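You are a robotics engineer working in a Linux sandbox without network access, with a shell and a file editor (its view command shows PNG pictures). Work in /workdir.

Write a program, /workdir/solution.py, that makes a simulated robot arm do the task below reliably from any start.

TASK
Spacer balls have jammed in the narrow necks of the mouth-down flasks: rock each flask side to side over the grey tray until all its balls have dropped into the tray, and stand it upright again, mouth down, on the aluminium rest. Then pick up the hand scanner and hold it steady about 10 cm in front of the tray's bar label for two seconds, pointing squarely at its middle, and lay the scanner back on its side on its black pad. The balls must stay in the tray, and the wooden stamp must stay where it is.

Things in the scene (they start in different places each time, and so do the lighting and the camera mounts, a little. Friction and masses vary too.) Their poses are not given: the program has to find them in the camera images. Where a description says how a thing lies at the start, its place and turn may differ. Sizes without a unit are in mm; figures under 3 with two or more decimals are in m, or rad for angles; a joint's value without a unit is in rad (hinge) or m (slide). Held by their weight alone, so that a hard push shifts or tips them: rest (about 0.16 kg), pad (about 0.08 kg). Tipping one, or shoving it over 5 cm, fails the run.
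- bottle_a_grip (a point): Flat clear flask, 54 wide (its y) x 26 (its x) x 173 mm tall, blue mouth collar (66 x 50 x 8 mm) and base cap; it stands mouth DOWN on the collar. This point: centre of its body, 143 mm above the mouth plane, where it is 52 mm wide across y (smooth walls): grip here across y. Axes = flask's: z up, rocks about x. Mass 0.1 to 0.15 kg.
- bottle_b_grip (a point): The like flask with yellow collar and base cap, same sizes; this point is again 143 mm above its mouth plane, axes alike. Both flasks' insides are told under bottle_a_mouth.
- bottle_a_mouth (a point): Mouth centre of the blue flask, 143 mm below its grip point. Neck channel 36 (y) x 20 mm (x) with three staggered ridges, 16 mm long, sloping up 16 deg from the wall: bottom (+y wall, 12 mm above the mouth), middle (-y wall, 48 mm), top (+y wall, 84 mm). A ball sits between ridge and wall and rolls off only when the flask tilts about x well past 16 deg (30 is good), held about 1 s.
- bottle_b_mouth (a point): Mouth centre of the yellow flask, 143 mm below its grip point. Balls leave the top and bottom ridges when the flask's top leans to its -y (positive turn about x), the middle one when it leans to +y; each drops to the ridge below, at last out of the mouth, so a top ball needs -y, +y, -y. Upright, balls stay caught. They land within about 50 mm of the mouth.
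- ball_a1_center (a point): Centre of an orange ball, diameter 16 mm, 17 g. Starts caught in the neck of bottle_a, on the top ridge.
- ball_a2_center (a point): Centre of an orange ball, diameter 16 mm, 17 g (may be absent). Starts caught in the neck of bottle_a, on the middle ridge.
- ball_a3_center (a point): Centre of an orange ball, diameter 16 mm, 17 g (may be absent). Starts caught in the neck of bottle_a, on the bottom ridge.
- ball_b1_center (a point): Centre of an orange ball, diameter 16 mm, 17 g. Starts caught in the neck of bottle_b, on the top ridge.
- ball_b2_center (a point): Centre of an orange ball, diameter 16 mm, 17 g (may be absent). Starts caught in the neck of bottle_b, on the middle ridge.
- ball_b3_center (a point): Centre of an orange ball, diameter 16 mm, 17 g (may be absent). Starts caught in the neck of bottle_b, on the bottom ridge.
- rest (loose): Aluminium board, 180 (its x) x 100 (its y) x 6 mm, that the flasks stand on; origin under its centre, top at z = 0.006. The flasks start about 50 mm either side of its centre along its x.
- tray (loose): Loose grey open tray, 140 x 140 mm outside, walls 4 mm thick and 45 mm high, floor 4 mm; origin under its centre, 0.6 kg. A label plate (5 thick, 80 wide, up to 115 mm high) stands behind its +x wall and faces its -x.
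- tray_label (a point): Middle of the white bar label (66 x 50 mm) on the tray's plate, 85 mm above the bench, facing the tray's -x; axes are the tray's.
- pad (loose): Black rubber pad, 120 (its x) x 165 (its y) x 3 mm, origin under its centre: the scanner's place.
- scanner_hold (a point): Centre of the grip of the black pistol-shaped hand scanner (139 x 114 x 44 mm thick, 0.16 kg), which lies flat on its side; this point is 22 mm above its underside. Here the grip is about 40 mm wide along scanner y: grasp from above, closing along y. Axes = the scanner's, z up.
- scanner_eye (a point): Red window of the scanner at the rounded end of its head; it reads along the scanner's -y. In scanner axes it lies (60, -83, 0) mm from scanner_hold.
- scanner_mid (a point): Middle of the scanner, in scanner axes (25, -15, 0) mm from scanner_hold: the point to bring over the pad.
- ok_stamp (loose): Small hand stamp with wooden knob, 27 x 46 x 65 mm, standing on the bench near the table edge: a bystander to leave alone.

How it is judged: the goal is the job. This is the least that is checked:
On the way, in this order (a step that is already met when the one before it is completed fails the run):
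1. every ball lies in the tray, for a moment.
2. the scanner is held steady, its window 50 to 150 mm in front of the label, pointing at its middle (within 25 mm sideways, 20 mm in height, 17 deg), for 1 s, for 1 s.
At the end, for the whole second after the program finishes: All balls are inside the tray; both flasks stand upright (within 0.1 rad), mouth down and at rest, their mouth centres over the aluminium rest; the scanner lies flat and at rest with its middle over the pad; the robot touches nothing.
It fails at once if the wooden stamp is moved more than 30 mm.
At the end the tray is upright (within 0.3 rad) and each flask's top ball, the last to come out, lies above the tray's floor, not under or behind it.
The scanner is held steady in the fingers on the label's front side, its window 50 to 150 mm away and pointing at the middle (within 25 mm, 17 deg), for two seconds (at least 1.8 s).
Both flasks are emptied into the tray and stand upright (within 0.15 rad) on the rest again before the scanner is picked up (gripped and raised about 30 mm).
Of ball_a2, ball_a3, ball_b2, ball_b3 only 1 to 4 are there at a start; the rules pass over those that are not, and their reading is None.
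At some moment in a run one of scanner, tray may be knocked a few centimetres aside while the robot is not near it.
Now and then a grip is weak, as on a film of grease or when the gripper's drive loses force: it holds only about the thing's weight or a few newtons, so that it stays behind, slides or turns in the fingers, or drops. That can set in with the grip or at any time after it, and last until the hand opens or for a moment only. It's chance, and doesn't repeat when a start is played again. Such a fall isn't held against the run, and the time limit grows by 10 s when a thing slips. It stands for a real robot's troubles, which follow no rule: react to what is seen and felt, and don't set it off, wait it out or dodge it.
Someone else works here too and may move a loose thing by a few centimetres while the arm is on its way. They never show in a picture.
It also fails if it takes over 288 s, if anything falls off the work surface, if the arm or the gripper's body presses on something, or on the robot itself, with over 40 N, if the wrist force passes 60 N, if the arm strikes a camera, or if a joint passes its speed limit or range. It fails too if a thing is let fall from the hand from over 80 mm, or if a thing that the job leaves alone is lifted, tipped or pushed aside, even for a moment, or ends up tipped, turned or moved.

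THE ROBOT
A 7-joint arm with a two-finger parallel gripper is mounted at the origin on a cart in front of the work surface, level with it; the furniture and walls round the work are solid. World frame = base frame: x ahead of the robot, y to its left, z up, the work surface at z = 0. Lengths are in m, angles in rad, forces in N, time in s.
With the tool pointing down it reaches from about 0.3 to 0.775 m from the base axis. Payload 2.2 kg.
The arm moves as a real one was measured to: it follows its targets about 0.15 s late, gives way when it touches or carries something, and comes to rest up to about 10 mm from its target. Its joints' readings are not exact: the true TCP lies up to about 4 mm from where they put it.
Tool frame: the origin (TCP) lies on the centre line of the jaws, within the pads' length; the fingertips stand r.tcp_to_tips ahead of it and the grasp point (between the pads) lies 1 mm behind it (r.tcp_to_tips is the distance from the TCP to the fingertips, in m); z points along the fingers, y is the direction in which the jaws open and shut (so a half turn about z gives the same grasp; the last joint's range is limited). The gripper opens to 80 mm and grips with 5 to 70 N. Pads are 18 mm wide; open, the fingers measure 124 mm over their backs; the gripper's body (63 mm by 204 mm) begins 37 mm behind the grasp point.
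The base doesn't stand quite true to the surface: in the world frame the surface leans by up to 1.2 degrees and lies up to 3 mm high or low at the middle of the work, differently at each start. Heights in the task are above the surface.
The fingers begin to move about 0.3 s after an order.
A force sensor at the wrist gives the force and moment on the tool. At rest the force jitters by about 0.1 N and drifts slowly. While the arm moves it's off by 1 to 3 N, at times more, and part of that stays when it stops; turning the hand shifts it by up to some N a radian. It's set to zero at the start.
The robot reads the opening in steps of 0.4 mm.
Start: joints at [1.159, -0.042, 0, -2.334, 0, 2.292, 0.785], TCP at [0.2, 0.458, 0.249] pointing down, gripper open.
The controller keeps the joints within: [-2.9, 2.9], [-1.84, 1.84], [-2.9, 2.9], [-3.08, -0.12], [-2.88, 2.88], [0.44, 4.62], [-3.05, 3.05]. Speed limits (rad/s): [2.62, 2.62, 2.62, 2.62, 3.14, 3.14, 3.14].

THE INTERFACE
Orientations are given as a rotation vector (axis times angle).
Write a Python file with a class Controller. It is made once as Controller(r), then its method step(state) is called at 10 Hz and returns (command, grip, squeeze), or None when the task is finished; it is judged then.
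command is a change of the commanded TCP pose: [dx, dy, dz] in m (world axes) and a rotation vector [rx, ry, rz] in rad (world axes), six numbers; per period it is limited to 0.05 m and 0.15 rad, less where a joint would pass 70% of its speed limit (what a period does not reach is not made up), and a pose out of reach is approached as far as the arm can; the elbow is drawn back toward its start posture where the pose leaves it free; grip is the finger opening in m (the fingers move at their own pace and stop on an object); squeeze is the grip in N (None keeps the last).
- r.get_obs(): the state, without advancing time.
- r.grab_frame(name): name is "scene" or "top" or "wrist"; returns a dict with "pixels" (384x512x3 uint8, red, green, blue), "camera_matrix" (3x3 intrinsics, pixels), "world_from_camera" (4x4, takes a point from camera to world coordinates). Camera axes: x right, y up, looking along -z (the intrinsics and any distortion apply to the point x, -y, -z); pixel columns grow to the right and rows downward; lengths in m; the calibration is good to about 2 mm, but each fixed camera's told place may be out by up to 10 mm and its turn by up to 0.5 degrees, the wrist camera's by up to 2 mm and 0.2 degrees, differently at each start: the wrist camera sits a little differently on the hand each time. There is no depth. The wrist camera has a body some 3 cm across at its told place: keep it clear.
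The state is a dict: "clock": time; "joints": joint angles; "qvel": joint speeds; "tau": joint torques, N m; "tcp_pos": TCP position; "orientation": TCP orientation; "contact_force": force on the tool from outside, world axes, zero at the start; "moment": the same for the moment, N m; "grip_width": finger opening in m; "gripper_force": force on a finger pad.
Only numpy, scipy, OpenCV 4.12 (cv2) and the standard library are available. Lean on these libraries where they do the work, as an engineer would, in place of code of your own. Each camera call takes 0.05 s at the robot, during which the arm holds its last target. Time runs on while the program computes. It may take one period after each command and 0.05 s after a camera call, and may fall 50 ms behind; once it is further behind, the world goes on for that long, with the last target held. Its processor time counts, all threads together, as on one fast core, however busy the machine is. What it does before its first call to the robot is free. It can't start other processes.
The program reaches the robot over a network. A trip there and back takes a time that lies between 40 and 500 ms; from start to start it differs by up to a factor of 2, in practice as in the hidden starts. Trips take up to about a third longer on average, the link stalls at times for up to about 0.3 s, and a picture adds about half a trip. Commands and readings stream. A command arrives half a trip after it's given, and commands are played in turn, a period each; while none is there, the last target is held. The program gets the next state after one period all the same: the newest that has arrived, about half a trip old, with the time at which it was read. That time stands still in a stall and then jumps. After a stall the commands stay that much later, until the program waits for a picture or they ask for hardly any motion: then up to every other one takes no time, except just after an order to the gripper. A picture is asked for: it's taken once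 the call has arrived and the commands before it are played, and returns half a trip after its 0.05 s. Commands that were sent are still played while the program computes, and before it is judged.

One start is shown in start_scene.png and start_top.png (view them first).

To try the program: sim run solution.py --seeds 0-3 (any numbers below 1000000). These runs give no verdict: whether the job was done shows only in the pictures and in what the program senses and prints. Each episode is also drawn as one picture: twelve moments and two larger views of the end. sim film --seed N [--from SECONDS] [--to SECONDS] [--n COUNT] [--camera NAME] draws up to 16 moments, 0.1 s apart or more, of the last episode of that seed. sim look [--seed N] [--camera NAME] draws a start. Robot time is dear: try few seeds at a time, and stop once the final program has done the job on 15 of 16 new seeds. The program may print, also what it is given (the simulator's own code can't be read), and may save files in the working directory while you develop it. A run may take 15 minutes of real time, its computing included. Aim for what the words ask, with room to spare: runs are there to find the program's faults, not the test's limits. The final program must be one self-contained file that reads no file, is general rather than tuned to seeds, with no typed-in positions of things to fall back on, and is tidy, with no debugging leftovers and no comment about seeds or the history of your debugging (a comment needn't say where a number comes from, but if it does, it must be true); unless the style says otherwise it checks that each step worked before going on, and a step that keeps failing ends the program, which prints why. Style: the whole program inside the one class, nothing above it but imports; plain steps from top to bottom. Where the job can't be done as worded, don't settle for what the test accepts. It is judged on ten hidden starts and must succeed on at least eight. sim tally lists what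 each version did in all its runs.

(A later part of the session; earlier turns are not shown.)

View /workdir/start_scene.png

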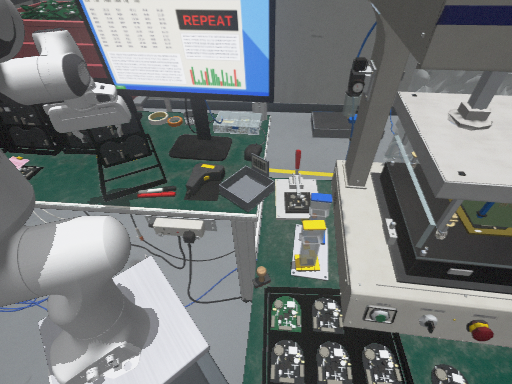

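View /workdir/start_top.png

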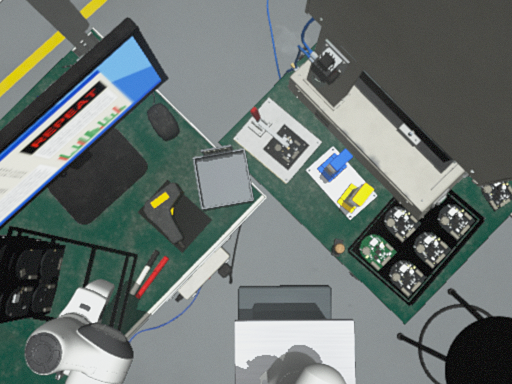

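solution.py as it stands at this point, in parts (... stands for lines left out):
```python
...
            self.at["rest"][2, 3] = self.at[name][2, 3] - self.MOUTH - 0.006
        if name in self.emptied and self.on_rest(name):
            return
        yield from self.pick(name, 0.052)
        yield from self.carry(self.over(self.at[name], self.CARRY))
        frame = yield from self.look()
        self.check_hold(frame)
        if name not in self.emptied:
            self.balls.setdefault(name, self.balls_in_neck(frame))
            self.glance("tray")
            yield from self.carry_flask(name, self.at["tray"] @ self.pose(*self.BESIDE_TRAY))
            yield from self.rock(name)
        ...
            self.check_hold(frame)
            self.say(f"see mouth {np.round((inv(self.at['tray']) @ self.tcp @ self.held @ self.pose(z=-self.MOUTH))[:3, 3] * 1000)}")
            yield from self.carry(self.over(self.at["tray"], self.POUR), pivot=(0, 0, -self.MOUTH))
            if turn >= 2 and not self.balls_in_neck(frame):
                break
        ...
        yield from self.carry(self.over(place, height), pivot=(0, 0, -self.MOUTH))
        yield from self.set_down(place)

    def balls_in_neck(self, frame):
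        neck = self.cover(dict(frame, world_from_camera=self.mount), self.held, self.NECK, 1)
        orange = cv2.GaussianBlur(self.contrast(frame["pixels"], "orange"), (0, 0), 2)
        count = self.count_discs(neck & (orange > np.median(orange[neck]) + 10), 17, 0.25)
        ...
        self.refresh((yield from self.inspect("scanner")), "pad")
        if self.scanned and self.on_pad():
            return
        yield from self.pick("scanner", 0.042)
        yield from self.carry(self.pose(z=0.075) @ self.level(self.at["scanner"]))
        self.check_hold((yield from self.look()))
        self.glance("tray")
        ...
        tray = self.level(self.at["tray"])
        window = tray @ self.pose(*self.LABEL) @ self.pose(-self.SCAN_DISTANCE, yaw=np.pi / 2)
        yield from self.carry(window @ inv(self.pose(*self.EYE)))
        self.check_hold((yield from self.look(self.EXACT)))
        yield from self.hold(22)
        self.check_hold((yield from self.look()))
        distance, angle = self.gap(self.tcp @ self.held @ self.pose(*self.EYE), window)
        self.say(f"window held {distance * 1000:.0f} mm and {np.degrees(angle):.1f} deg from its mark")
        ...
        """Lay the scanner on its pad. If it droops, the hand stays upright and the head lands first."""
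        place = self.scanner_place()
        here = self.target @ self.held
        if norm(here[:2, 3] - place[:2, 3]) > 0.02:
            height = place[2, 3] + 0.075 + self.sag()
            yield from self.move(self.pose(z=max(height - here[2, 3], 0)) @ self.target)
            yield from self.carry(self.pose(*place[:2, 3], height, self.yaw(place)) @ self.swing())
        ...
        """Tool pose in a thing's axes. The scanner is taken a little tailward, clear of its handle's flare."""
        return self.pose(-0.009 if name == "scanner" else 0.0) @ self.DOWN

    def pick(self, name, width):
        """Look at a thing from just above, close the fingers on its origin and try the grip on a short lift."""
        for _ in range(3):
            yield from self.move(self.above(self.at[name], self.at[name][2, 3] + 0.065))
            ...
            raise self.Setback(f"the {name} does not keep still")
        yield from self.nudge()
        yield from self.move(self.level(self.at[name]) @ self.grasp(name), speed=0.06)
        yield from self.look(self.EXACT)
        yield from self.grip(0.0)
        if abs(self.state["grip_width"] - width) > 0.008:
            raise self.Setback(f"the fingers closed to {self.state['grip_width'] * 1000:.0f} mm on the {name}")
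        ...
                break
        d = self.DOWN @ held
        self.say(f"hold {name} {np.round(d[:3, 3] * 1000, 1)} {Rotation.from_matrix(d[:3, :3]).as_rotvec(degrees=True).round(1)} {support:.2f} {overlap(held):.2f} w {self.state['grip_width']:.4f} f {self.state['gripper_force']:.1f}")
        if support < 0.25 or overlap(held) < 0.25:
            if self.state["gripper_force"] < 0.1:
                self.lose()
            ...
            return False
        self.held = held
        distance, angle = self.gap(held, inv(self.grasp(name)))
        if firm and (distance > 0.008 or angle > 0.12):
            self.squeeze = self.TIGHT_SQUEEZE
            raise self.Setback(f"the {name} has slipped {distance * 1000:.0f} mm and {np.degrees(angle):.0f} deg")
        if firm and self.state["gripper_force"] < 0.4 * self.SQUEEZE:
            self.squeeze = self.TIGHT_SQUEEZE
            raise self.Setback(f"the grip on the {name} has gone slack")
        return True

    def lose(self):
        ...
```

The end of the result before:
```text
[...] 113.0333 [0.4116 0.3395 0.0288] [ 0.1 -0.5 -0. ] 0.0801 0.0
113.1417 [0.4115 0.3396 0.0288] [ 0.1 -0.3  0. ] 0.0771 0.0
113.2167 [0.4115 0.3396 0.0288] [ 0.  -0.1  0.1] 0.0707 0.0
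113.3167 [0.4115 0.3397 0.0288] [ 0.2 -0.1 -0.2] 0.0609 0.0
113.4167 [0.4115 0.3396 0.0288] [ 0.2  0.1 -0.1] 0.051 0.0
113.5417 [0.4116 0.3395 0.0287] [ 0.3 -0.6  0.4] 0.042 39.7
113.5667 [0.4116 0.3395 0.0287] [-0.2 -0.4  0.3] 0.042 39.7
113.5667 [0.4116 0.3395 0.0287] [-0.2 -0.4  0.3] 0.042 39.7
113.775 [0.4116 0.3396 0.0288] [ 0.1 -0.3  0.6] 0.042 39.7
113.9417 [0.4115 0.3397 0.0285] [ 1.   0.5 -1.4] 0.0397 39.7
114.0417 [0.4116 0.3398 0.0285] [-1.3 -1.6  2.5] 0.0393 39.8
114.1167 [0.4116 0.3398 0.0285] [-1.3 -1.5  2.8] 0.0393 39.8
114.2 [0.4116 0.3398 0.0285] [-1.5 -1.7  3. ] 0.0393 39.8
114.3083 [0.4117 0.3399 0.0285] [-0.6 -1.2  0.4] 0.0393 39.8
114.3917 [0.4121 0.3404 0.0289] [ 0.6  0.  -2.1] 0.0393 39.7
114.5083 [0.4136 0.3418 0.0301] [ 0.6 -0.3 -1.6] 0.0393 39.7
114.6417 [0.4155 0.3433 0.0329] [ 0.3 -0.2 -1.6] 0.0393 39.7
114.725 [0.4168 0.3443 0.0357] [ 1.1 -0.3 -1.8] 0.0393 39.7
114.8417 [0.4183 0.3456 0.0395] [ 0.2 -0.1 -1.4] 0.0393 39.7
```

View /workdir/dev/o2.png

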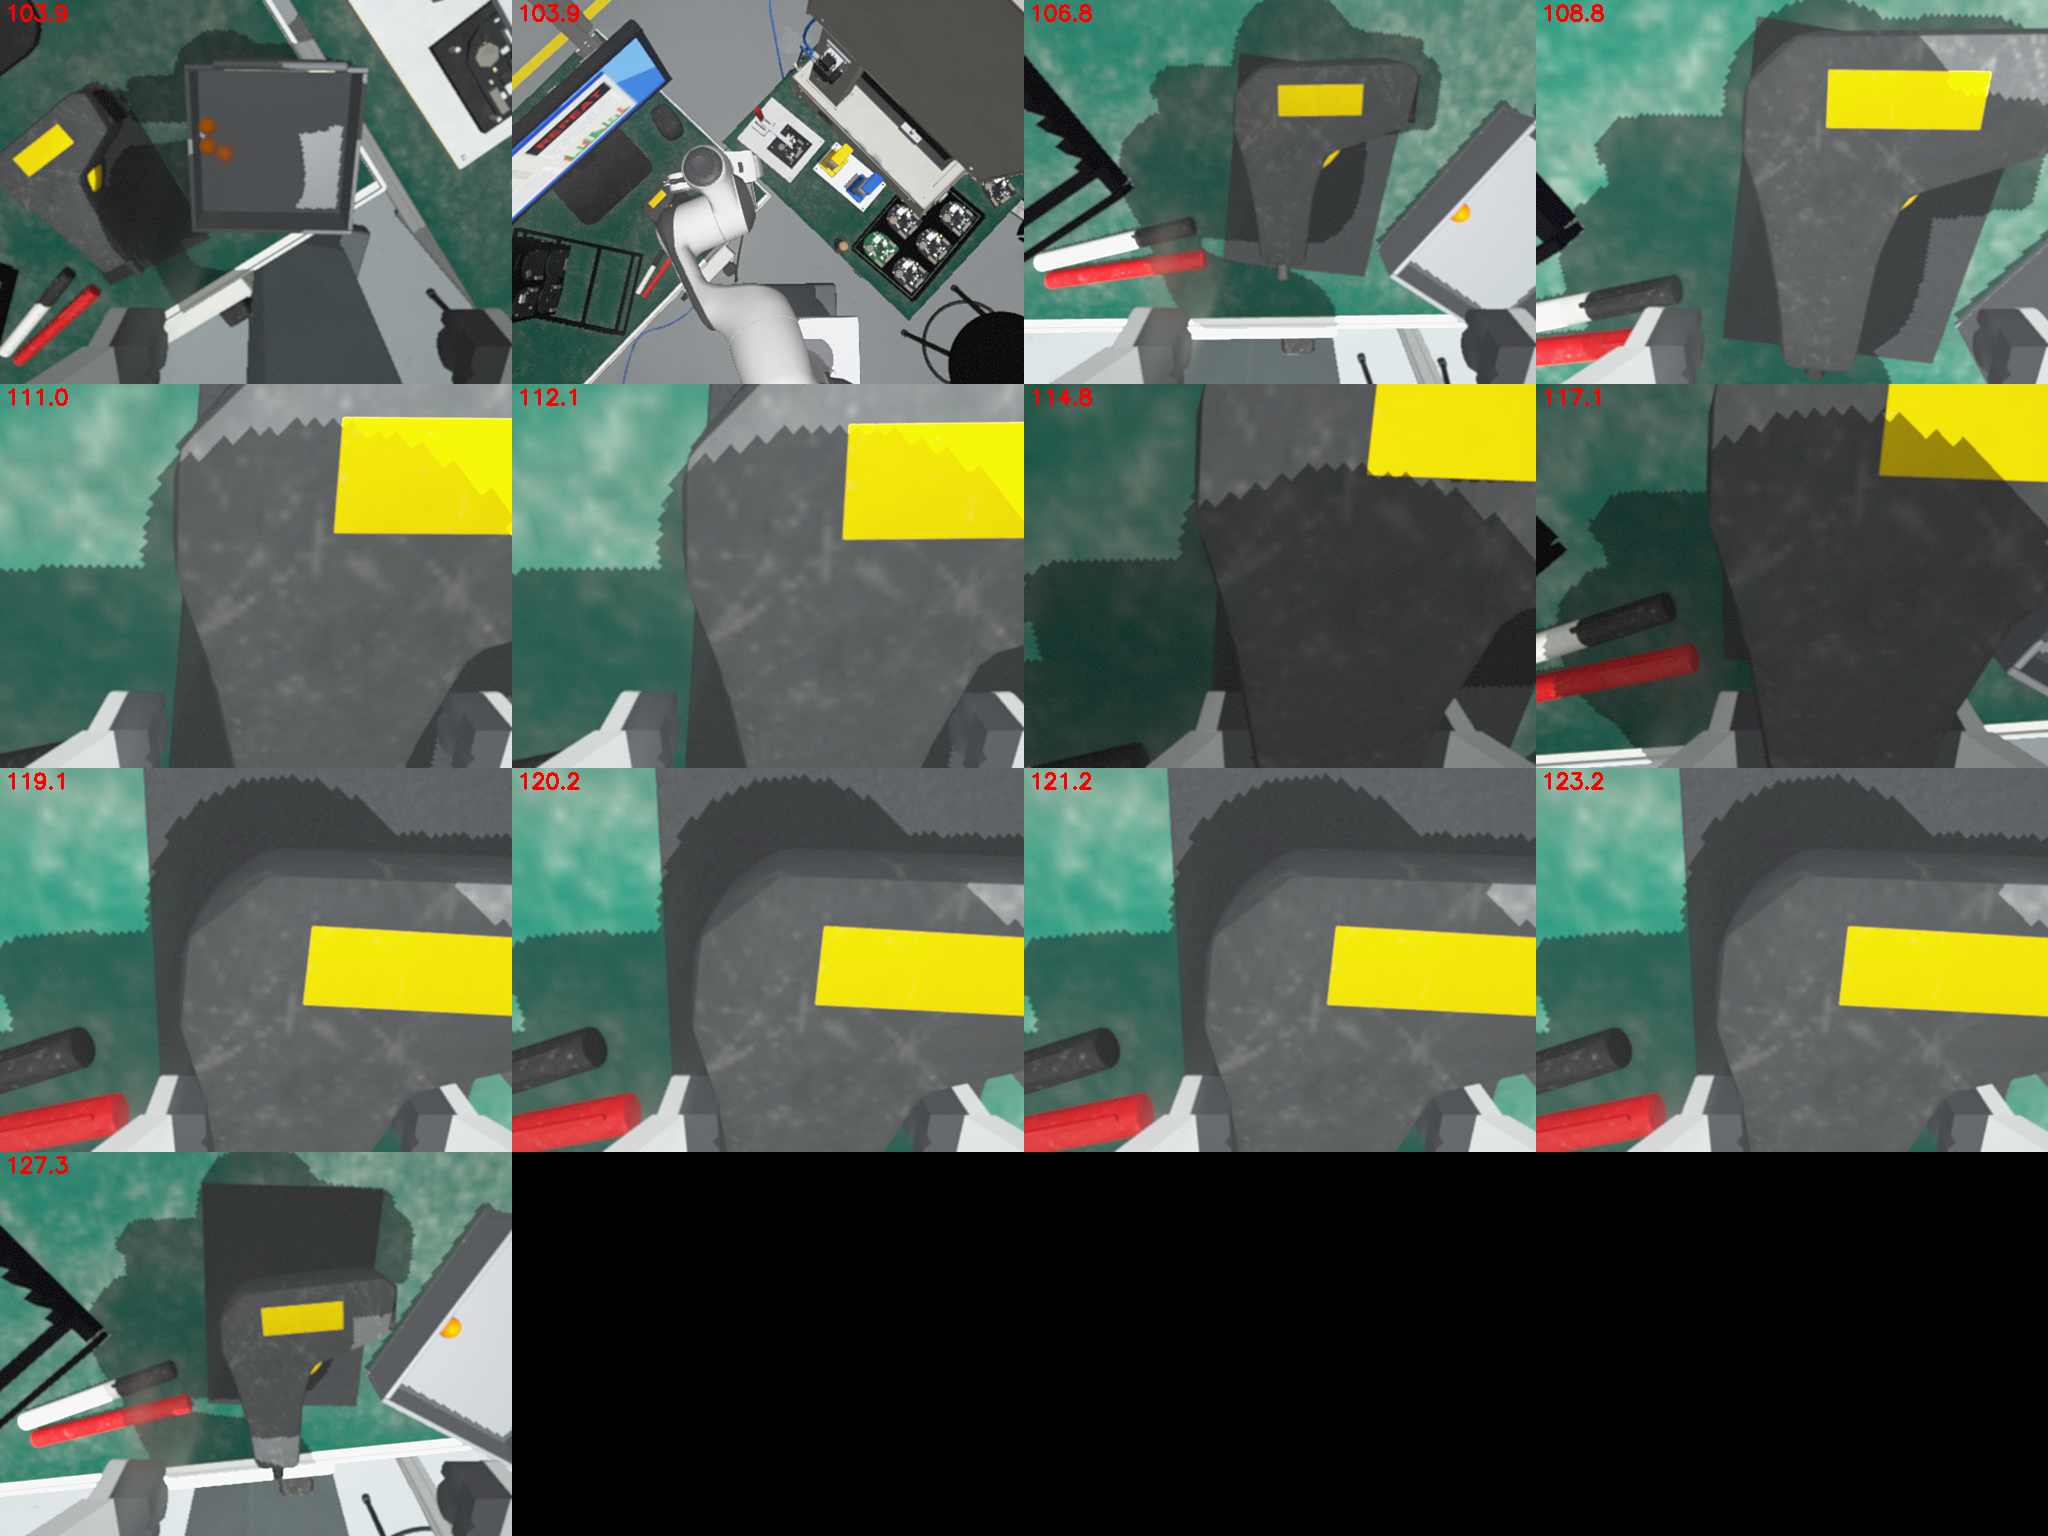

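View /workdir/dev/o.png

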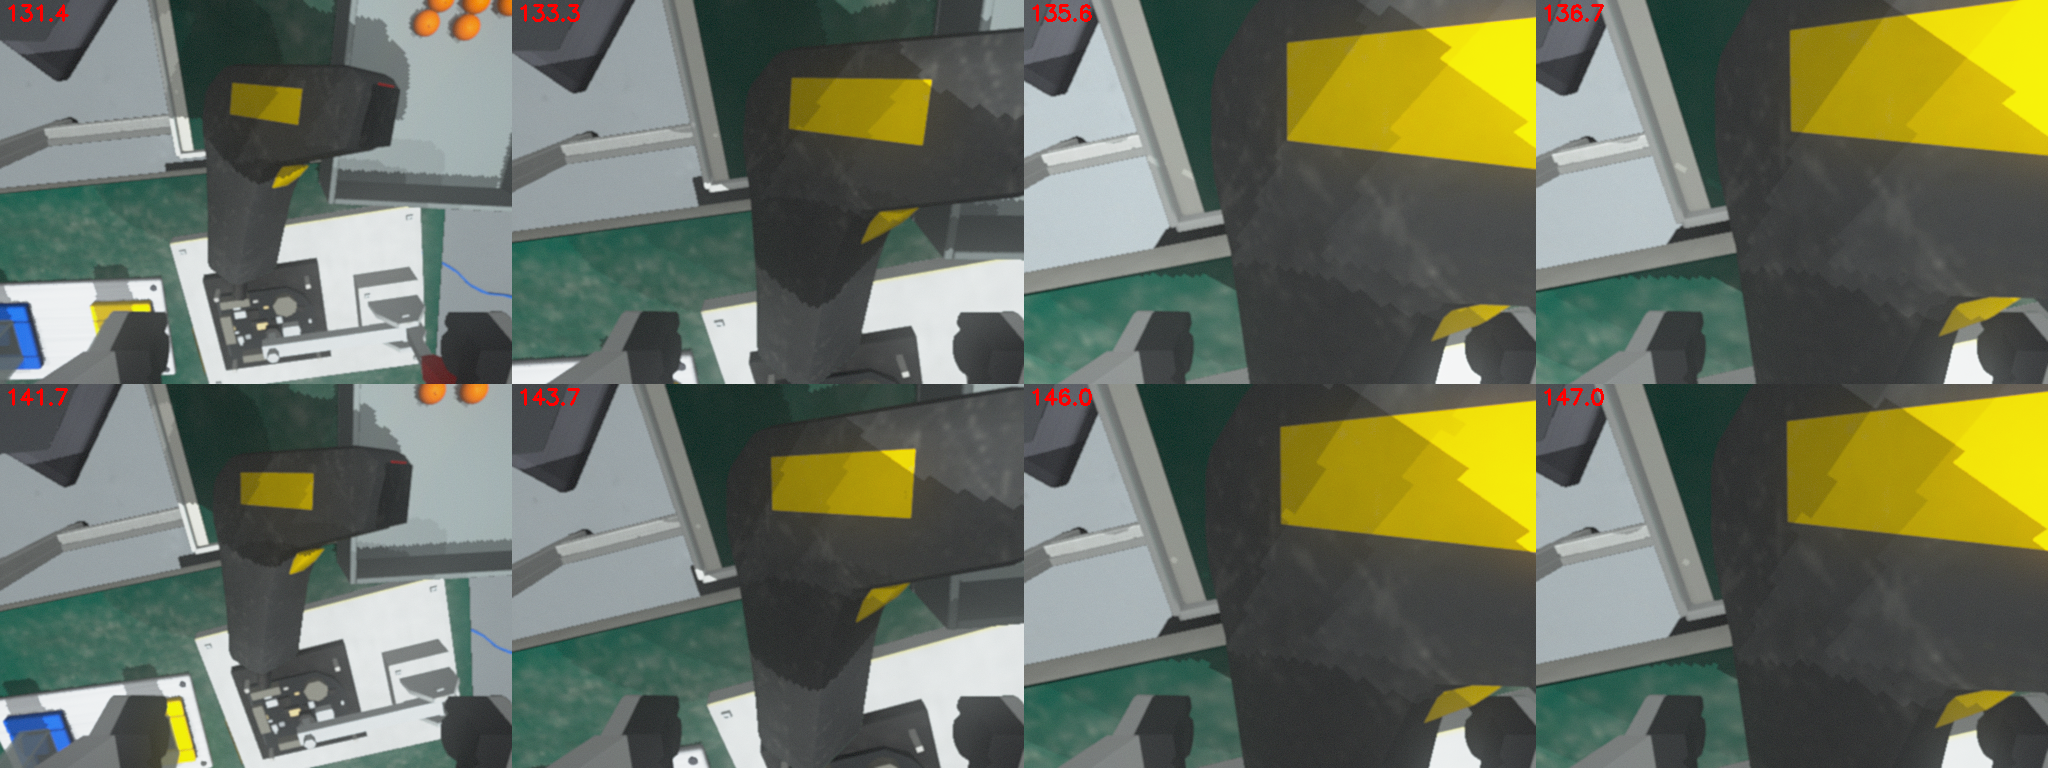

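```bash
cd /workdir; cat > dev/e12.py <<'E'
exec(open('dev/ed.py').read())
rep('''        yield from self.pick(name, 0.052)
        yield from self.carry(self.over(self.at[name], self.CARRY))
        frame = yield from self.look()
        self.check_hold(frame)
        if name not in self.emptied:
            self.balls.setdefault(name, self.balls_in_neck(frame))
''','''        frame = yield from self.reach(name)
        self.balls.setdefault(name, self.balls_in_neck(frame, self.at[name]))
        yield from self.take(name, 0.046, 0.058)
        yield from self.carry(self.over(self.at[name], self.CARRY))
        self.check_hold((yield from self.look()))
        if name not in self.emptied:
''')
s=s.replace("self.balls_in_neck(frame)","self.balls_in_neck(frame, self.tcp @ self.held)")
rep('''    def balls_in_neck(self, frame):
        neck = self.cover(dict(frame, world_from_camera=self.mount), self.held, self.NECK, 1)''','''    def balls_in_neck(self, frame, flask):
        """Through the clear wall a ball is only a little more orange than the rest of the neck."""
        neck = self.cover(frame, flask, self.NECK, 1)''')
rep('''        yield from self.pick("scanner", 0.042)
''','''        yield from self.reach("scanner")
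        yield from self.take("scanner", 0.034, 0.062)
''')
rep('''    def pick(self, name, width):
        """Look at a thing from just above, close the fingers on its origin and try the grip on a short lift."""''','''    def reach(self, name):
        """Look at a thing from just above and lower the open fingers round it; returns the picture from there."""''')
rep('''        yield from self.look(self.EXACT)
        yield from self.grip(0.0)
        if abs(self.state["grip_width"] - width) > 0.008:''','''        return (yield from self.look(self.EXACT))

    def take(self, name, thinnest, thickest):
        """Close the fingers and try the grip on a short lift."""
        yield from self.grip(0.0)
        if not thinnest < self.state["grip_width"] < thickest:''')
rep("overlap(held) < 0.25:","overlap(held) < (0.8 if name == \"scanner\" else 0.25):")
rep("height = place[2, 3] + 0.075 + self.sag()","height = place[2, 3] + 0.085 + self.sag()")
rep("        if norm(here[:2, 3] - place[:2, 3]) > 0.02:","        if norm(here[:2, 3] - place[:2, 3]) > 0.02 or self.gap(self.level(here), self.level(place))[1] > 0.2:")
between("        if firm and (distance","        return True",'''        slipped = distance > 0.008 or angle > 0.12
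        if firm and (slipped or self.state["gripper_force"] < 0.4 * self.SQUEEZE):
            if name != "scanner":   # more force would only drive its tapered handle out
                self.squeeze = self.TIGHT_SQUEEZE
            raise self.Setback(f"the {name} has slipped {distance * 1000:.0f} mm and {np.degrees(angle):.0f} deg"
                               if slipped else f"the grip on the {name} has gone slack")
''')
save()
E
python3 dev/e12.py; cat solution.py
```

```text
from itertools import product

import cv2
import numpy as np
from numpy.linalg import inv, norm
from scipy.optimize import least_squares
from scipy.spatial.transform import Rotation


class Controller:
    """Empties both flasks into the tray, then scans the tray's label.

    The job is a generator (run) that yields one command per period. Poses are 4 x 4 matrices with z up.
    A flask's origin is its grip point, the scanner's is its hold point; the others' is under their centre.
    """

    class Setback(Exception):
        """A step did not work and may be tried again."""

    DOWN = np.diag([1.0, -1.0, -1.0, 1.0])  # tool pose that grips a thing at its origin, in the thing's axes
    OPEN = 0.08
    CRUISE = 0.27       # TCP height at which the empty hand clears everything on the bench
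    MOUTH = 0.143       # flask: grip point above the mouth
    CARRY = 0.085       # mouth above the bench on the way
    POUR = 0.043        # mouth above the bench while rocking
    ROCK = np.radians(33)
    LABEL = (0.070, 0.0, 0.085)     # in tray axes
    EYE = (0.060, -0.083, 0.0)      # in scanner axes
    MID = (0.025, -0.015, 0.0)
    SCAN_DISTANCE = 0.10
    BESIDE_TRAY = (-0.02, -0.10)    # in tray axes: from here the wrist camera sees the tray past a carried flask
    FOOTPRINT = ((0.045, -0.083), (0.08, -0.083), (0.08, -0.03), (0.08, 0.03), (0.03, -0.045),
                 (0.0, -0.062), (-0.055, -0.02), (-0.07, 0.0))  # scanner and open finger, in scanner axes
    SQUEEZE, TIGHT_SQUEEZE = 40.0, 70.0
    EXACT = (0.002, 0.015)
    BUMP = 15.0
    TRIES = 5

    # Shapes for the edge fit: boxes (x, y, z, three sizes).
    CAP = (0, 0, 0.0285, 0.026, 0.054, 0.003)
    COLLAR = (0, 0, -0.139, 0.050, 0.066, 0.008)
    NECK = (0, 0, -0.075, 0.026, 0.042, 0.120)
    BODY = (0, 0, -0.010, 0.026, 0.054, 0.080)
    RIM = [(-0.068, 0, 0.045, 0, 0.136, 0), (0, 0.068, 0.045, 0.136, 0, 0), (0, -0.068, 0.045, 0.136, 0, 0),
           (0.068, 0.06, 0.045, 0, 0.016, 0), (0.068, -0.06, 0.045, 0, 0.016, 0)]   # but for the plate's stretch
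    STICKER = (0.058, -0.025, 0.023, 0.018, 0.050, 0)

    # For each thing: search template, least score, edge colour, edge shapes, symmetry.
    MODELS = {
        **{colour: ([(colour, 0.030, [(0, 0, 0.026, 0.054, 1.6), (0, 0, 0.040, 0.068, -0.8)]),
                     (colour, -0.135, [(0, 0, 0.050, 0.066, 1.2), (0, 0, 0.070, 0.086, -0.6)])],
                    1.2, colour, shapes, np.pi)
           for colour, shapes in (("blue", [CAP, COLLAR]), ("yellow", [CAP, COLLAR]))},
        "tray": ([("line", 0.045, [(0.068, 0, 0.004, 0.14, 0.25), (-0.068, 0, 0.004, 0.14, 0.25),
                                   (0, 0.068, 0.14, 0.004, 0.25), (0, -0.068, 0.14, 0.004, 0.25),
                                   (0, 0, 0.11, 0.11, -0.6)]),
                  ("green", 0.045, [(0, 0, 0.14, 0.14, -2.5), (0, 0, 0.156, 0.156, 2)])],
                 0.25, "line", RIM, np.pi / 2),
        "rest": ([("green", 0.006, [(0, 0, 0.18, 0.10, -2), (0, 0, 0.20, 0.12, 1.5)]),
                  ("light", 0.006, [(0, 0, 0.18, 0.10, 2), (0, 0, 0.20, 0.12, -1.4)])],
                 0.4, "grey", [(0, 0, 0.006, 0.18, 0.10, 0)], np.pi),
        "pad": ([("green", 0.003, [(0, 0, 0.165, 0.12, -3), (0, 0, 0.185, 0.14, 2.3)])],
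                0.15, "bare", [(0, 0, 0.003, 0.165, 0.12, 0)], np.pi),
        "scanner": ([("yellow", 0.023, [(0.058, -0.025, 0.018, 0.05, 2), (0.058, -0.025, 0.03, 0.062, -1.2),
                                        (0.020, -0.031, 0.022, 0.026, 1), (0.04, -0.02, 0.13, 0.13, -3)]),
                     ("green", 0.022, [(0, 0, 0.1, 0.03, -0.5)]),
                     ("light", 0.022, [(0, 0, 0.1, 0.03, -0.4)])],
                    0.6, "yellow", [STICKER], 2 * np.pi),
    }

    def __init__(self, r):
        self.r = r
        self.state = None
        self.target = None      # pose the TCP is sent to
        self.home = None        # over the start pose, out of the top camera's way
        self.mount = None       # wrist camera in tool axes
        self.tcp = None         # TCP pose at the last wrist picture
        self.opening, self.squeeze = self.OPEN, self.SQUEEZE
        self.held = None        # pose of the carried thing in tool axes
        self.held_name = self.held_width = None
        self.at = {}            # last known pose of each thing
        self.top_shift = np.zeros(3)    # correction of the top camera's told place
        self.flasks = []        # the one nearer the tray first
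        self.balls = {}         # how many balls each flask had
        self.emptied = set()
        self.parking = [(-0.005, -0.022), (-0.032, -0.022), (-0.02, 0.022), (0.0, 0.0)]
        self.scanned = False
        self.job = self.run()

    def step(self, state):
        self.state = state
        try:
            return next(self.job, None)
        except self.Setback as why:
            self.say(f"giving up: {why}")
            return None

    def say(self, text):
        print(f"{self.state['clock']:6.1f} s  {text}")

    # ------------------------------------------------------------------- the job

    def run(self):
        self.target = self.measured()
        self.home = self.above(self.target, self.CRUISE)
        self.mount = inv(self.target) @ self.r.grab_frame("wrist")["world_from_camera"]
        yield from self.keep_trying(self.survey)
        yield from self.keep_trying(self.calibrate)
        for name in self.flasks:
            yield from self.keep_trying(self.empty_flask, name)
        yield from self.keep_trying(self.check_emptying)
        yield from self.keep_trying(self.scan_label)
        self.say("done")

    def keep_trying(self, task, *args):
        """Every task picks up from wherever the last try left things."""
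        for _ in range(self.TRIES):
            try:
                return (yield from task(*args))
            except self.Setback as why:
                self.say(f"setback: {why}")
                last = why
        raise self.Setback(f"{task.__name__} keeps failing: {last}")

    def survey(self):
        """Find everything in the top camera."""
        yield from self.hold(1)
        frame = self.top_picture()
        for name, height in (("blue", 0.149), ("yellow", 0.149), ("tray", 0.0), ("scanner", 0.025)):
            self.at[name] = self.find_anywhere(frame, name, (0.45, 0.0, height), 0.45)
        between = (self.at["blue"][:2, 3] + self.at["yellow"][:2, 3]) / 2
        self.at["rest"] = self.find_anywhere(frame, "rest", (*between, 0.0), 0.06)
        self.at["pad"] = self.find_anywhere(frame, "pad", (*(self.at["scanner"] @ self.pose(*self.MID))[:2, 3], 0.0), 0.04)
        # Of its equivalent turns, each thing gets the one whose x points away from the robot.
        self.at["tray"] = self.facing(self.at["tray"], np.arctan2(*self.at["tray"][1::-1, 3]), np.pi / 2)
        for name in ("rest", "blue", "yellow"):
            self.at[name] = self.facing(self.at[name], self.yaw(self.at["tray"]))
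        self.at["pad"] = self.facing(self.at["pad"], self.yaw(self.at["scanner"]))
        self.flasks = sorted(("blue", "yellow"), key=lambda name: self.gap(self.at[name], self.at["tray"])[0])

    def calibrate(self):
        """Take out the top camera's error by a close look at the tray, between two top pictures that agree."""
        if norm(self.target[:2, 3] - self.at["tray"][:2, 3]) < 0.2:
            yield from self.travel(self.above(self.at[self.flasks[0]], self.CRUISE))
        before = self.at["tray"] = self.find_near(self.top_picture(), "tray", keep_height=True)
        yield from self.inspect("tray")
        yield from self.travel(self.above(self.at[self.flasks[0]], self.CRUISE))
        yield from self.hold(3)
        after = self.find_near(self.top_picture(), "tray", keep_height=True)
        if norm(after[:2, 3] - before[:2, 3]) > 0.005:
            raise self.Setback("the tray has moved")
        self.top_shift = np.r_[self.at["tray"][:2, 3] - before[:2, 3], 0]
        for name in ("blue", "yellow", "rest", "scanner", "pad"):
            self.at[name][:3, 3] += self.top_shift
        self.at["pad"][2, 3] = self.at["tray"][2, 3]

    def check_emptying(self):
        """From over the tray: count its balls, and see in the top camera that both flasks are on the rest."""
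        frame = yield from self.inspect("tray")
        count = self.balls_in_tray(frame)
        self.say(f"{count} of {sum(self.balls.values())} balls are in the tray")
        if count < sum(self.balls.values()):
            raise self.Setback("a ball is missing from the tray")
        self.glance("rest", "blue", "yellow", "scanner")
        for name in self.flasks:
            if not self.on_rest(name):
                yield from self.keep_trying(self.empty_flask, name)
                raise self.Setback(f"the {name} flask had to be put back on the rest")

    # -------------------------------------------------------------------- flasks

    def empty_flask(self, name):
        if self.held is not None:
            yield from self.park_flask(name)
        yield from self.inspect(name)
        if not self.balls and self.on_rest(name):
            self.at["rest"][2, 3] = self.at[name][2, 3] - self.MOUTH - 0.006
        if name in self.emptied and self.on_rest(name):
            return
        frame = yield from self.reach(name)
        self.balls.setdefault(name, self.balls_in_neck(frame, self.at[name]))
        yield from self.take(name, 0.046, 0.058)
        yield from self.carry(self.over(self.at[name], self.CARRY))
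        self.check_hold((yield from self.look()))
        if name not in self.emptied:
            self.glance("tray")
            yield from self.carry_flask(name, self.at["tray"] @ self.pose(*self.BESIDE_TRAY))
            yield from self.rock(name)
        self.glance("rest", self.other(name))
        yield from self.stand_on_rest(name)
        yield from self.inspect(name)
        if not self.on_rest(name):
            raise self.Setback(f"the {name} flask does not stand on the rest")
        self.say(f"the {name} flask is empty and back on the rest")

    def on_rest(self, name):
        mouth = inv(self.at["rest"]) @ self.at[name] @ self.pose(z=-self.MOUTH)
        return abs(mouth[0, 3]) < 0.075 and abs(mouth[1, 3]) < 0.035 and self.tilt(mouth) < 0.06

    def over(self, place, height):
        """Pose of an upright flask with its mouth at a height above the bench."""
        return self.pose(*place[:2, 3], self.at["tray"][2, 3] + height + self.MOUTH, self.yaw(place))

    def other(self, name):
        return "yellow" if name == "blue" else "blue"

    def carry_flask(self, name, place):
        """Carry the flask to above a place, round the robot's side of the other flask if that is in the way."""
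        lane = self.pose(*self.at[self.other(name)][:3, 3], self.yaw(self.at["rest"]))
        start, end = (inv(lane) @ self.target)[0, 3], (inv(lane) @ place)[0, 3]
        if start * end < 0:
            for side in (np.sign(start), np.sign(end)):
                yield from self.carry(self.over(lane @ self.pose(0.06 * side, 0.085), self.CARRY))
        yield from self.carry(self.over(place, self.CARRY))

    def centre_in_tray(self):
        """Bring the upright flask's mouth down between the tray's walls, until a picture shows it in the middle."""
        for tolerance in np.linspace(0.012, 0.025, 6):
            frame = yield from self.look()
            self.check_hold(frame)
            self.at["tray"] = self.find_near(frame, "tray", keep_height=True)
            here, low = self.target @ self.held, self.over(self.at["tray"], self.POUR)
            if self.gap(here, low)[0] < tolerance:
                return
            if norm(here[:2, 3] - low[:2, 3]) > 0.02:
                if here[2, 3] < low[2, 3] + 0.02:
                    yield from self.carry(self.over(here, self.CARRY))
                yield from self.carry(self.over(low, self.CARRY - 0.01))
            else:
                yield from self.carry(low)
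        raise self.Setback("cannot bring the flask over the tray")

    def rock(self, name):
        """Rock the flask about its mouth until its neck is empty, making sure of the tray before each tilt."""
        for turn, lean in enumerate((1, -1, 1, -1, 1, -1)):
            yield from self.centre_in_tray()
            mouth = self.level(self.at["tray"]) @ self.pose(z=self.POUR, roll=lean * self.ROCK)
            yield from self.carry(mouth @ self.pose(z=self.MOUTH), pivot=(0, 0, -self.MOUTH))
            yield from self.hold(8)
            frame = yield from self.look()
            self.check_hold(frame)
            self.say(f"see mouth {np.round((inv(self.at['tray']) @ self.tcp @ self.held @ self.pose(z=-self.MOUTH))[:3, 3] * 1000)}")
            yield from self.carry(self.over(self.at["tray"], self.POUR), pivot=(0, 0, -self.MOUTH))
            if turn >= 2 and not self.balls_in_neck(frame, self.tcp @ self.held):
                break
        yield from self.carry(self.over(self.at["tray"], self.CARRY))
        yield from self.carry(self.over(self.at["tray"] @ self.pose(*self.BESIDE_TRAY), self.CARRY))
        frame = yield from self.look()
        self.check_hold(frame)
        if self.balls_in_neck(frame, self.tcp @ self.held):
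            raise self.Setback(f"a ball is still in the {name} flask")
        self.emptied.add(name)

    def stand_on_rest(self, name):
        """Stand the carried flask on the half of the rest that the other one leaves free."""
        taken = (inv(self.at["rest"]) @ self.at[self.other(name)])[0, 3]
        along = -np.sign(taken) * np.clip(0.1 - abs(taken), 0.05, 0.063)
        place = self.level(self.at["rest"]) @ self.pose(along, 0, 0.006 + self.MOUTH)
        if self.gap(self.target @ self.held, place)[0] > 0.05:
            yield from self.carry_flask(name, place)
        yield from self.set_down(place)

    def park_flask(self, name):
        """Stand a badly held flask where it has least far to go: on the rest, or on the tray's floor."""
        mouth = self.target @ self.held @ self.pose(z=-self.MOUTH)
        in_tray = abs((inv(self.at["tray"]) @ mouth)[:2, 3]).max()
        if in_tray > 0.13:
            yield from self.stand_on_rest(name)
            return
        # The balls leave toward the tray's +y; if one is underfoot all the same, the next try takes another spot.
        self.parking.append(self.parking.pop(0))
        place = self.level(self.at["tray"]) @ self.pose(*self.parking[-1], 0.004 + self.MOUTH)
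        height = self.CARRY if in_tray > 0.04 else 0.035
        yield from self.carry(self.over(place, height), pivot=(0, 0, -self.MOUTH))
        yield from self.set_down(place)

    def balls_in_neck(self, frame, flask):
        """Through the clear wall a ball is only a little more orange than the rest of the neck."""
        neck = self.cover(frame, flask, self.NECK, 1)
        orange = cv2.GaussianBlur(self.contrast(frame["pixels"], "orange"), (0, 0), 2)
        count = self.count_discs(neck & (orange > np.median(orange[neck]) + 10), 17, 0.25)
< truncated lines 282-545 >
...ge()
        if self.held is not None and self.held_name != "scanner":
            frame["hidden"] = self.flask_mask(frame, self.tcp @ self.held)
        return frame

    def nudge(self):
        """Make up the error that the arm had at the last picture."""
        error = self.difference(self.target, self.tcp)
        self.say(f"err {np.round(error * 1000, 1)}")
        periods = 2 + int(max(norm(error[:3]) / 0.008, norm(error[3:]) / 0.04))
        for _ in range(periods):
            yield from self.send(error / periods)

    def grip(self, opening):
        """Order the fingers and wait until they have moved and stopped."""
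        first = last = self.state["grip_width"]
        self.opening, still = opening, 0
        for _ in range(30):
            yield from self.hold(1)
            width = self.state["grip_width"]
            arrived = self.state["gripper_force"] > 0.5 * self.squeeze if opening == 0 else width > opening - 0.003
            still = still + 1 if abs(width - last) < 0.0005 and abs(width - first) > 0.003 else 0
            if still >= 5 or (arrived and still >= 1):
                break
            last = width

    # ------------------------------------------------------------ finding things

    def find_anywhere(self, frame, name, centre, span):
        template, least, _, _, symmetry = self.MODELS[name]
        if name == "scanner":   # its sticker has the yellow flask's colour
            frame = dict(frame, hidden=self.flask_mask(frame, self.at["yellow"]))
        found, score = self.search(frame, template, centre, span, np.arange(0, symmetry, np.radians(5)), 0.003)
        if score < least:
            raise self.Setback(f"cannot find the {name}")
        return found

    def find_near(self, frame, name, keep_height=False, least_support=0.2):
        """Exact pose of a thing that may have been moved a little since it was last seen."""
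        template, least, colour, boxes, _ = self.MODELS[name]
        last, far = self.at[name], frame["world_from_camera"][2, 3] > 1
        rough, score = self.search(frame, template, last[:3, 3], 0.11 if far else 0.08,
                                   self.yaw(last) + np.radians(np.arange(-40, 41, 2 if name == "tray" else 4)), 0.002)
        if far and name == "tray":      # its rim is too thin in the top camera for an edge fit
            self.say(f"see {name} t {np.round(rough[:3, 3] * 1000, 1)} {score:.2f} 1.00")
            if score < least:
                raise self.Setback("cannot see the tray")
            return rough
        # The scanner is first taken to lie flat; it may also lean on something.
        for lean in (0.005,) if keep_height else {"scanner": (0.005, 0.3), "tray": (0.005,)}.get(name, (0.05,)):
            freedom = np.array([0.01, 0.01, 0.0001 if keep_height else 0.01, lean, lean, 0.1])
            found, support = self.fit(frame, colour, np.array(boxes), rough, freedom, (3, 2) if far else (10, 5, 3))
            if support > 0.8:
                break
        self.say(f"see {name} {'t' if far else 'w'} {np.round(found[:3, 3] * 1000, 1)} {Rotation.from_matrix(found[:3, :3]).as_euler('xyz', degrees=True).round(1)} {score:.2f} {support:.2f}")
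        if score < least or support < least_support:
            raise self.Setback(f"cannot see the {name}")
        return found

    def inspect(self, name):
        """Measure a thing with the wrist camera from above; if it is not there, seek it in the top camera."""
        for last_try in (False, True):
            if name == "scanner":
                yield from self.travel(self.above(self.at[name] @ self.pose(0.02, -0.01), 0.2))
            else:
                yield from self.travel(self.above(self.at[name], self.CRUISE))
            frame = yield from self.look()
            try:
                self.at[name] = self.find_near(frame, name)
                return frame
            except self.Setback:
                if last_try:
                    raise
            yield from self.travel(self.home)
            last = self.at[name]
            found = self.find_anywhere(self.top_picture(), name, last[:3, 3], 0.3)
            self.at[name] = self.facing(found, self.yaw(last), self.MODELS[name][4])

    def refresh(self, frame, name):
        """Take over a thing's new place if it is plainly seen to have moved; returns whether it has."""
        try:
            found = self.find_near(frame, name, keep_height=True, least_support=0.5)
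        except self.Setback:
            return False
        distance, angle = self.gap(self.level(found), self.level(self.at[name]))
        moved = distance > 0.01 or angle > 0.1
        if moved:
            self.say(f"the {name} is {distance * 1000:.0f} mm and {np.degrees(angle):.0f} deg from where it was last seen")
            self.at[name] = found
        return moved

    def glance(self, *names):
        """Check things in the top camera, unless the hand hides them; returns whether any has moved."""
        frame = self.top_picture()
        return any([self.refresh(frame, name) for name in names
                    if norm(self.at[name][:2, 3] - self.target[:2, 3]) > 0.12])

    def top_picture(self):
        frame = self.r.grab_frame("top")
        return dict(frame, world_from_camera=self.pose(*self.top_shift) @ frame["world_from_camera"])

    # ------------------------------------------------------------------ geometry

    @staticmethod
    def pose(x=0.0, y=0.0, z=0.0, yaw=0.0, roll=0.0, pitch=0.0):
        out = np.eye(4)
        out[:3, :3] = Rotation.from_euler("xyz", [roll, pitch, yaw]).as_matrix()
        out[:3, 3] = x, y, z
        return out

    @staticmethod
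    def yaw(pose):
        return np.arctan2(pose[1, 0], pose[0, 0])

    @staticmethod
    def tilt(pose):
        return np.arccos(np.clip(pose[2, 2], -1, 1))

    @staticmethod
    def gap(a, b):
        """Distance and angle between two poses."""
        return np.linalg.norm(a[:3, 3] - b[:3, 3]), Rotation.from_matrix(a[:3, :3].T @ b[:3, :3]).magnitude()

    def level(self, pose):
        return self.pose(*pose[:3, 3], self.yaw(pose))

    def facing(self, pose, yaw, step=np.pi):
        """The pose of a symmetric thing, turned by whole steps to come closest to a heading."""
        return pose @ self.pose(yaw=step * np.round(((yaw - self.yaw(pose) + np.pi) % (2 * np.pi) - np.pi) / step))

    # -------------------------------------------------------------------- vision

    @staticmethod
    def projection(frame):
        return frame["camera_matrix"] @ np.diag([1.0, -1.0, -1.0]) @ inv(frame["world_from_camera"])[:3]

    def project(self, frame, pose, points):
        return cv2.perspectiveTransform(np.asarray(points, float)[None], np.vstack(
            [(self.projection(frame) @ pose)[[0, 1, 2, 2]]]))[0, :, :2]

    @staticmethod
    def contrast(pixels, name):
        """How much of a colour each pixel has, in grey levels."""
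        r, g, b = cv2.split(pixels.astype(np.float32))
        return {"blue": lambda: np.minimum(b - r, 2 * (b - g)),
                "yellow": lambda: np.minimum(r, 1.2 * g) - b - 2 * np.maximum(r - 1.25 * g, 0),
                "orange": lambda: r - g - 0.25 * abs(g - b),
                "green": lambda: g - r,
                "bare": lambda: r - g,
                "grey": lambda: (r + g + b) / 3}[name]()

    def feature(self, pixels, name, cell):
        """A map in 0..1 that changes little with the lighting; cell is the pixel size in m."""
        grey = self.contrast(pixels, "grey")
        if name == "line":
            size = 2 * int(0.006 / cell) + 1
            ridge = cv2.morphologyEx(np.log(grey + 20), cv2.MORPH_TOPHAT, np.ones((size, size)))
            return np.clip(ridge / 0.2, 0, 1)
        if name == "light":
            return np.clip((grey - 60) / 60, 0, 1)
        share = self.contrast(pixels, name) / (pixels.max(axis=2) + np.float32(20))
        low, high = (0.08, 0.2) if name == "green" else (0.15, 0.4)
        return np.clip((share - low) / (high - low), 0, 1)

    def search(self, frame, template, centre, span, yaws, cell):
        """Best level pose of a template within span of a point, and its score.

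        A template is a list of (feature, height, rectangles); a rectangle (x, y, length, width, weight)
        scores the weight times the mean of the feature over it.
        """
        reach = max(np.hypot(abs(x) + a / 2, abs(y) + b / 2) for _, _, part in template for x, y, a, b, _ in part)
        k, n = int(reach / cell) + 1, int(span / cell)
        size = 2 * (n + k) + 1
        maps = []
        for name, height, _ in template:
            plane = self.pose(centre[0] - (n + k) * cell, centre[1] - (n + k) * cell, centre[2] + height)
            warp = (self.projection(frame) @ plane)[:, [0, 1, 3]] * [cell, cell, 1]
            flags = cv2.INTER_LINEAR | cv2.WARP_INVERSE_MAP
            maps.append(self.feature(cv2.warpPerspective(frame["pixels"], warp, (size, size), flags=flags), name, cell))
            if frame.get("hidden") is not None:
                maps[-1] *= 1 - cv2.warpPerspective(frame["hidden"].astype(np.float32), warp, (size, size), flags=flags)
        gy, gx = np.mgrid[-k:k + 1, -k:k + 1].astype(np.float32) * np.float32(cell)
        best, best_score = None, -np.inf
        for yaw in yaws:
            u, v = gx * np.cos(yaw) + gy * np.sin(yaw), gy * np.cos(yaw) - gx * np.sin(yaw)
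            total = 0
            for image, (_, _, part) in zip(maps, template):
                kernel = np.zeros_like(gx)
                for x, y, a, b, weight in part:
                    inside = (abs(u - x) <= a / 2) & (abs(v - y) <= b / 2)
                    kernel[inside] += weight / inside.sum()
                total = total + cv2.matchTemplate(image, kernel, cv2.TM_CCORR)
            _, score, _, (i, j) = cv2.minMaxLoc(total)
            if score > best_score:
                best_score = score
                best = self.pose(centre[0] + (i - n) * cell, centre[1] + (j - n) * cell, centre[2], yaw)
        return best, best_score

    def cover(self, frame, pose, box, shrink):
        """Mask of the pixels that a box covers, in a picture shrunk by a whole factor."""
        corners = np.array(box[:3]) + np.array(list(product((-0.5, 0.5), repeat=3))) * box[3:]
        uv = np.clip(self.project(frame, pose, corners) / shrink, -2000, 2000).round().astype(np.int32)
        mask = np.zeros(frame["pixels"][::shrink, ::shrink].shape[:2], np.uint8)
        return cv2.fillConvexPoly(mask, cv2.convexHull(uv), 1) > 0

    def flask_mask(self, frame, pose):
        """The pixels that a flask covers, with a margin."""
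        mask = np.any([self.cover(frame, pose, box, 1) for box in (self.COLLAR, self.NECK, self.BODY)], axis=0)
        return cv2.dilate(mask.astype(np.uint8), np.ones((13, 13), np.uint8)) > 0

    @staticmethod
    def count_discs(mask, radius, least_share):
        """How many discs of a radius it takes to cover the blobs of a mask."""
        mask = mask.astype(np.float32)
        disc = cv2.getStructuringElement(cv2.MORPH_ELLIPSE, (2 * round(radius) + 1,) * 2).astype(np.float32)
        for count in range(8):
            _, share, _, centre = cv2.minMaxLoc(cv2.filter2D(mask, -1, disc / disc.sum()))
            if share < least_share:
                break
            cv2.circle(mask, centre, round(1.25 * radius), 0, -1)
        return count

    def outline(self, frame, pose, boxes):
        """Points along the silhouettes of boxes (x, y, z, sizes), and their outward normals in the picture."""
        points, normals = [], []
        for box in boxes:
            corners = box[:3] + np.array(list(product((-0.5, 0.5), repeat=3))) * box[3:]
            uv = self.project(frame, pose, corners)
            hull = cv2.convexHull(uv.astype(np.float32), returnPoints=False)[:, 0]
            for a, b in zip(hull, np.roll(hull, -1)):
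                edge = uv[b] - uv[a]
                length = np.linalg.norm(edge)
                for share in np.linspace(0, 1, int(min(length / 3, 30)) + 2)[1:-1]:
                    points.append(corners[a] + share * (corners[b] - corners[a]))
                    normals.append([edge[1] / length, -edge[0] / length])
        return np.array(points), np.array(normals)

    def fit(self, frame, colour, boxes, start, freedom, radii=(10, 5, 3)):
        """Pull the outline of boxes onto the edges of a colour ("line": onto thin bright lines).

        freedom is how far the pose may be expected to shift and turn, in its own axes.
        Returns the pose and the share of the outline in view that lies on an edge.
        """
        if colour == "line":
            image = 60 * np.log(self.contrast(frame["pixels"], "grey") + 20)
        else:
            image = self.contrast(frame["pixels"], colour)
        image = cv2.GaussianBlur(image, (0, 0), 0.7)

        def shifted(step):
            change = np.eye(4)
            change[:3, 3] = step[:3] * freedom[:3]
            change[:3, :3] = Rotation.from_rotvec(step[3:] * freedom[3:]).as_matrix()
            return start @ change

        step, support = np.zeros(6), 0.0
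        for radius in radii:
            points, normals = self.outline(frame, shifted(step), boxes)
            uv = self.project(frame, shifted(step), points)
            seen = np.all((uv > 4) & (uv < np.array(image.shape[::-1]) - 5), axis=1)
            if frame.get("hidden") is not None:
                seen[seen] = ~frame["hidden"][uv[seen, 1].astype(int), uv[seen, 0].astype(int)]
            if seen.sum() < 15:
                return start, 0.0
            points, normals, uv = points[seen], normals[seen], uv[seen]
            offsets = np.arange(-radius, radius + 0.1, 0.25)

            def across(shift):
                where = uv[:, None] + (offsets + shift)[:, None] * normals[:, None]
                return cv2.remap(image, where.astype(np.float32), None, cv2.INTER_LINEAR,
                                 borderMode=cv2.BORDER_REPLICATE)

            if colour == "line":
                half = 0.002 * frame["camera_matrix"][0, 0] / norm(frame["world_from_camera"][:3, 3] - start[:3, 3])
                response = (across(-half / 2) + across(half / 2)) / 2 - np.maximum(across(-half - 1.3), across(half + 1.3))
            else:
                response = across(-1) - across(1)
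            strong = response.max(axis=1) > {"line": 1.5, "bare": 4}.get(colour, 14)
            if strong.sum() < 12:
                return start, 0.0
            edges = uv + offsets[response.argmax(axis=1), None] * normals

            def misses(step):
                return np.sum((self.project(frame, shifted(step), points) - edges) * normals, axis=1)[strong]

            def cost(step):
                return np.r_[np.arctan(misses(step) / (radius / 3)) * 0.7, step]

            step = least_squares(cost, step, max_nfev=20).x
            support = np.sum(abs(misses(step)) < 1.5) / len(points)
        return shifted(step), support
```

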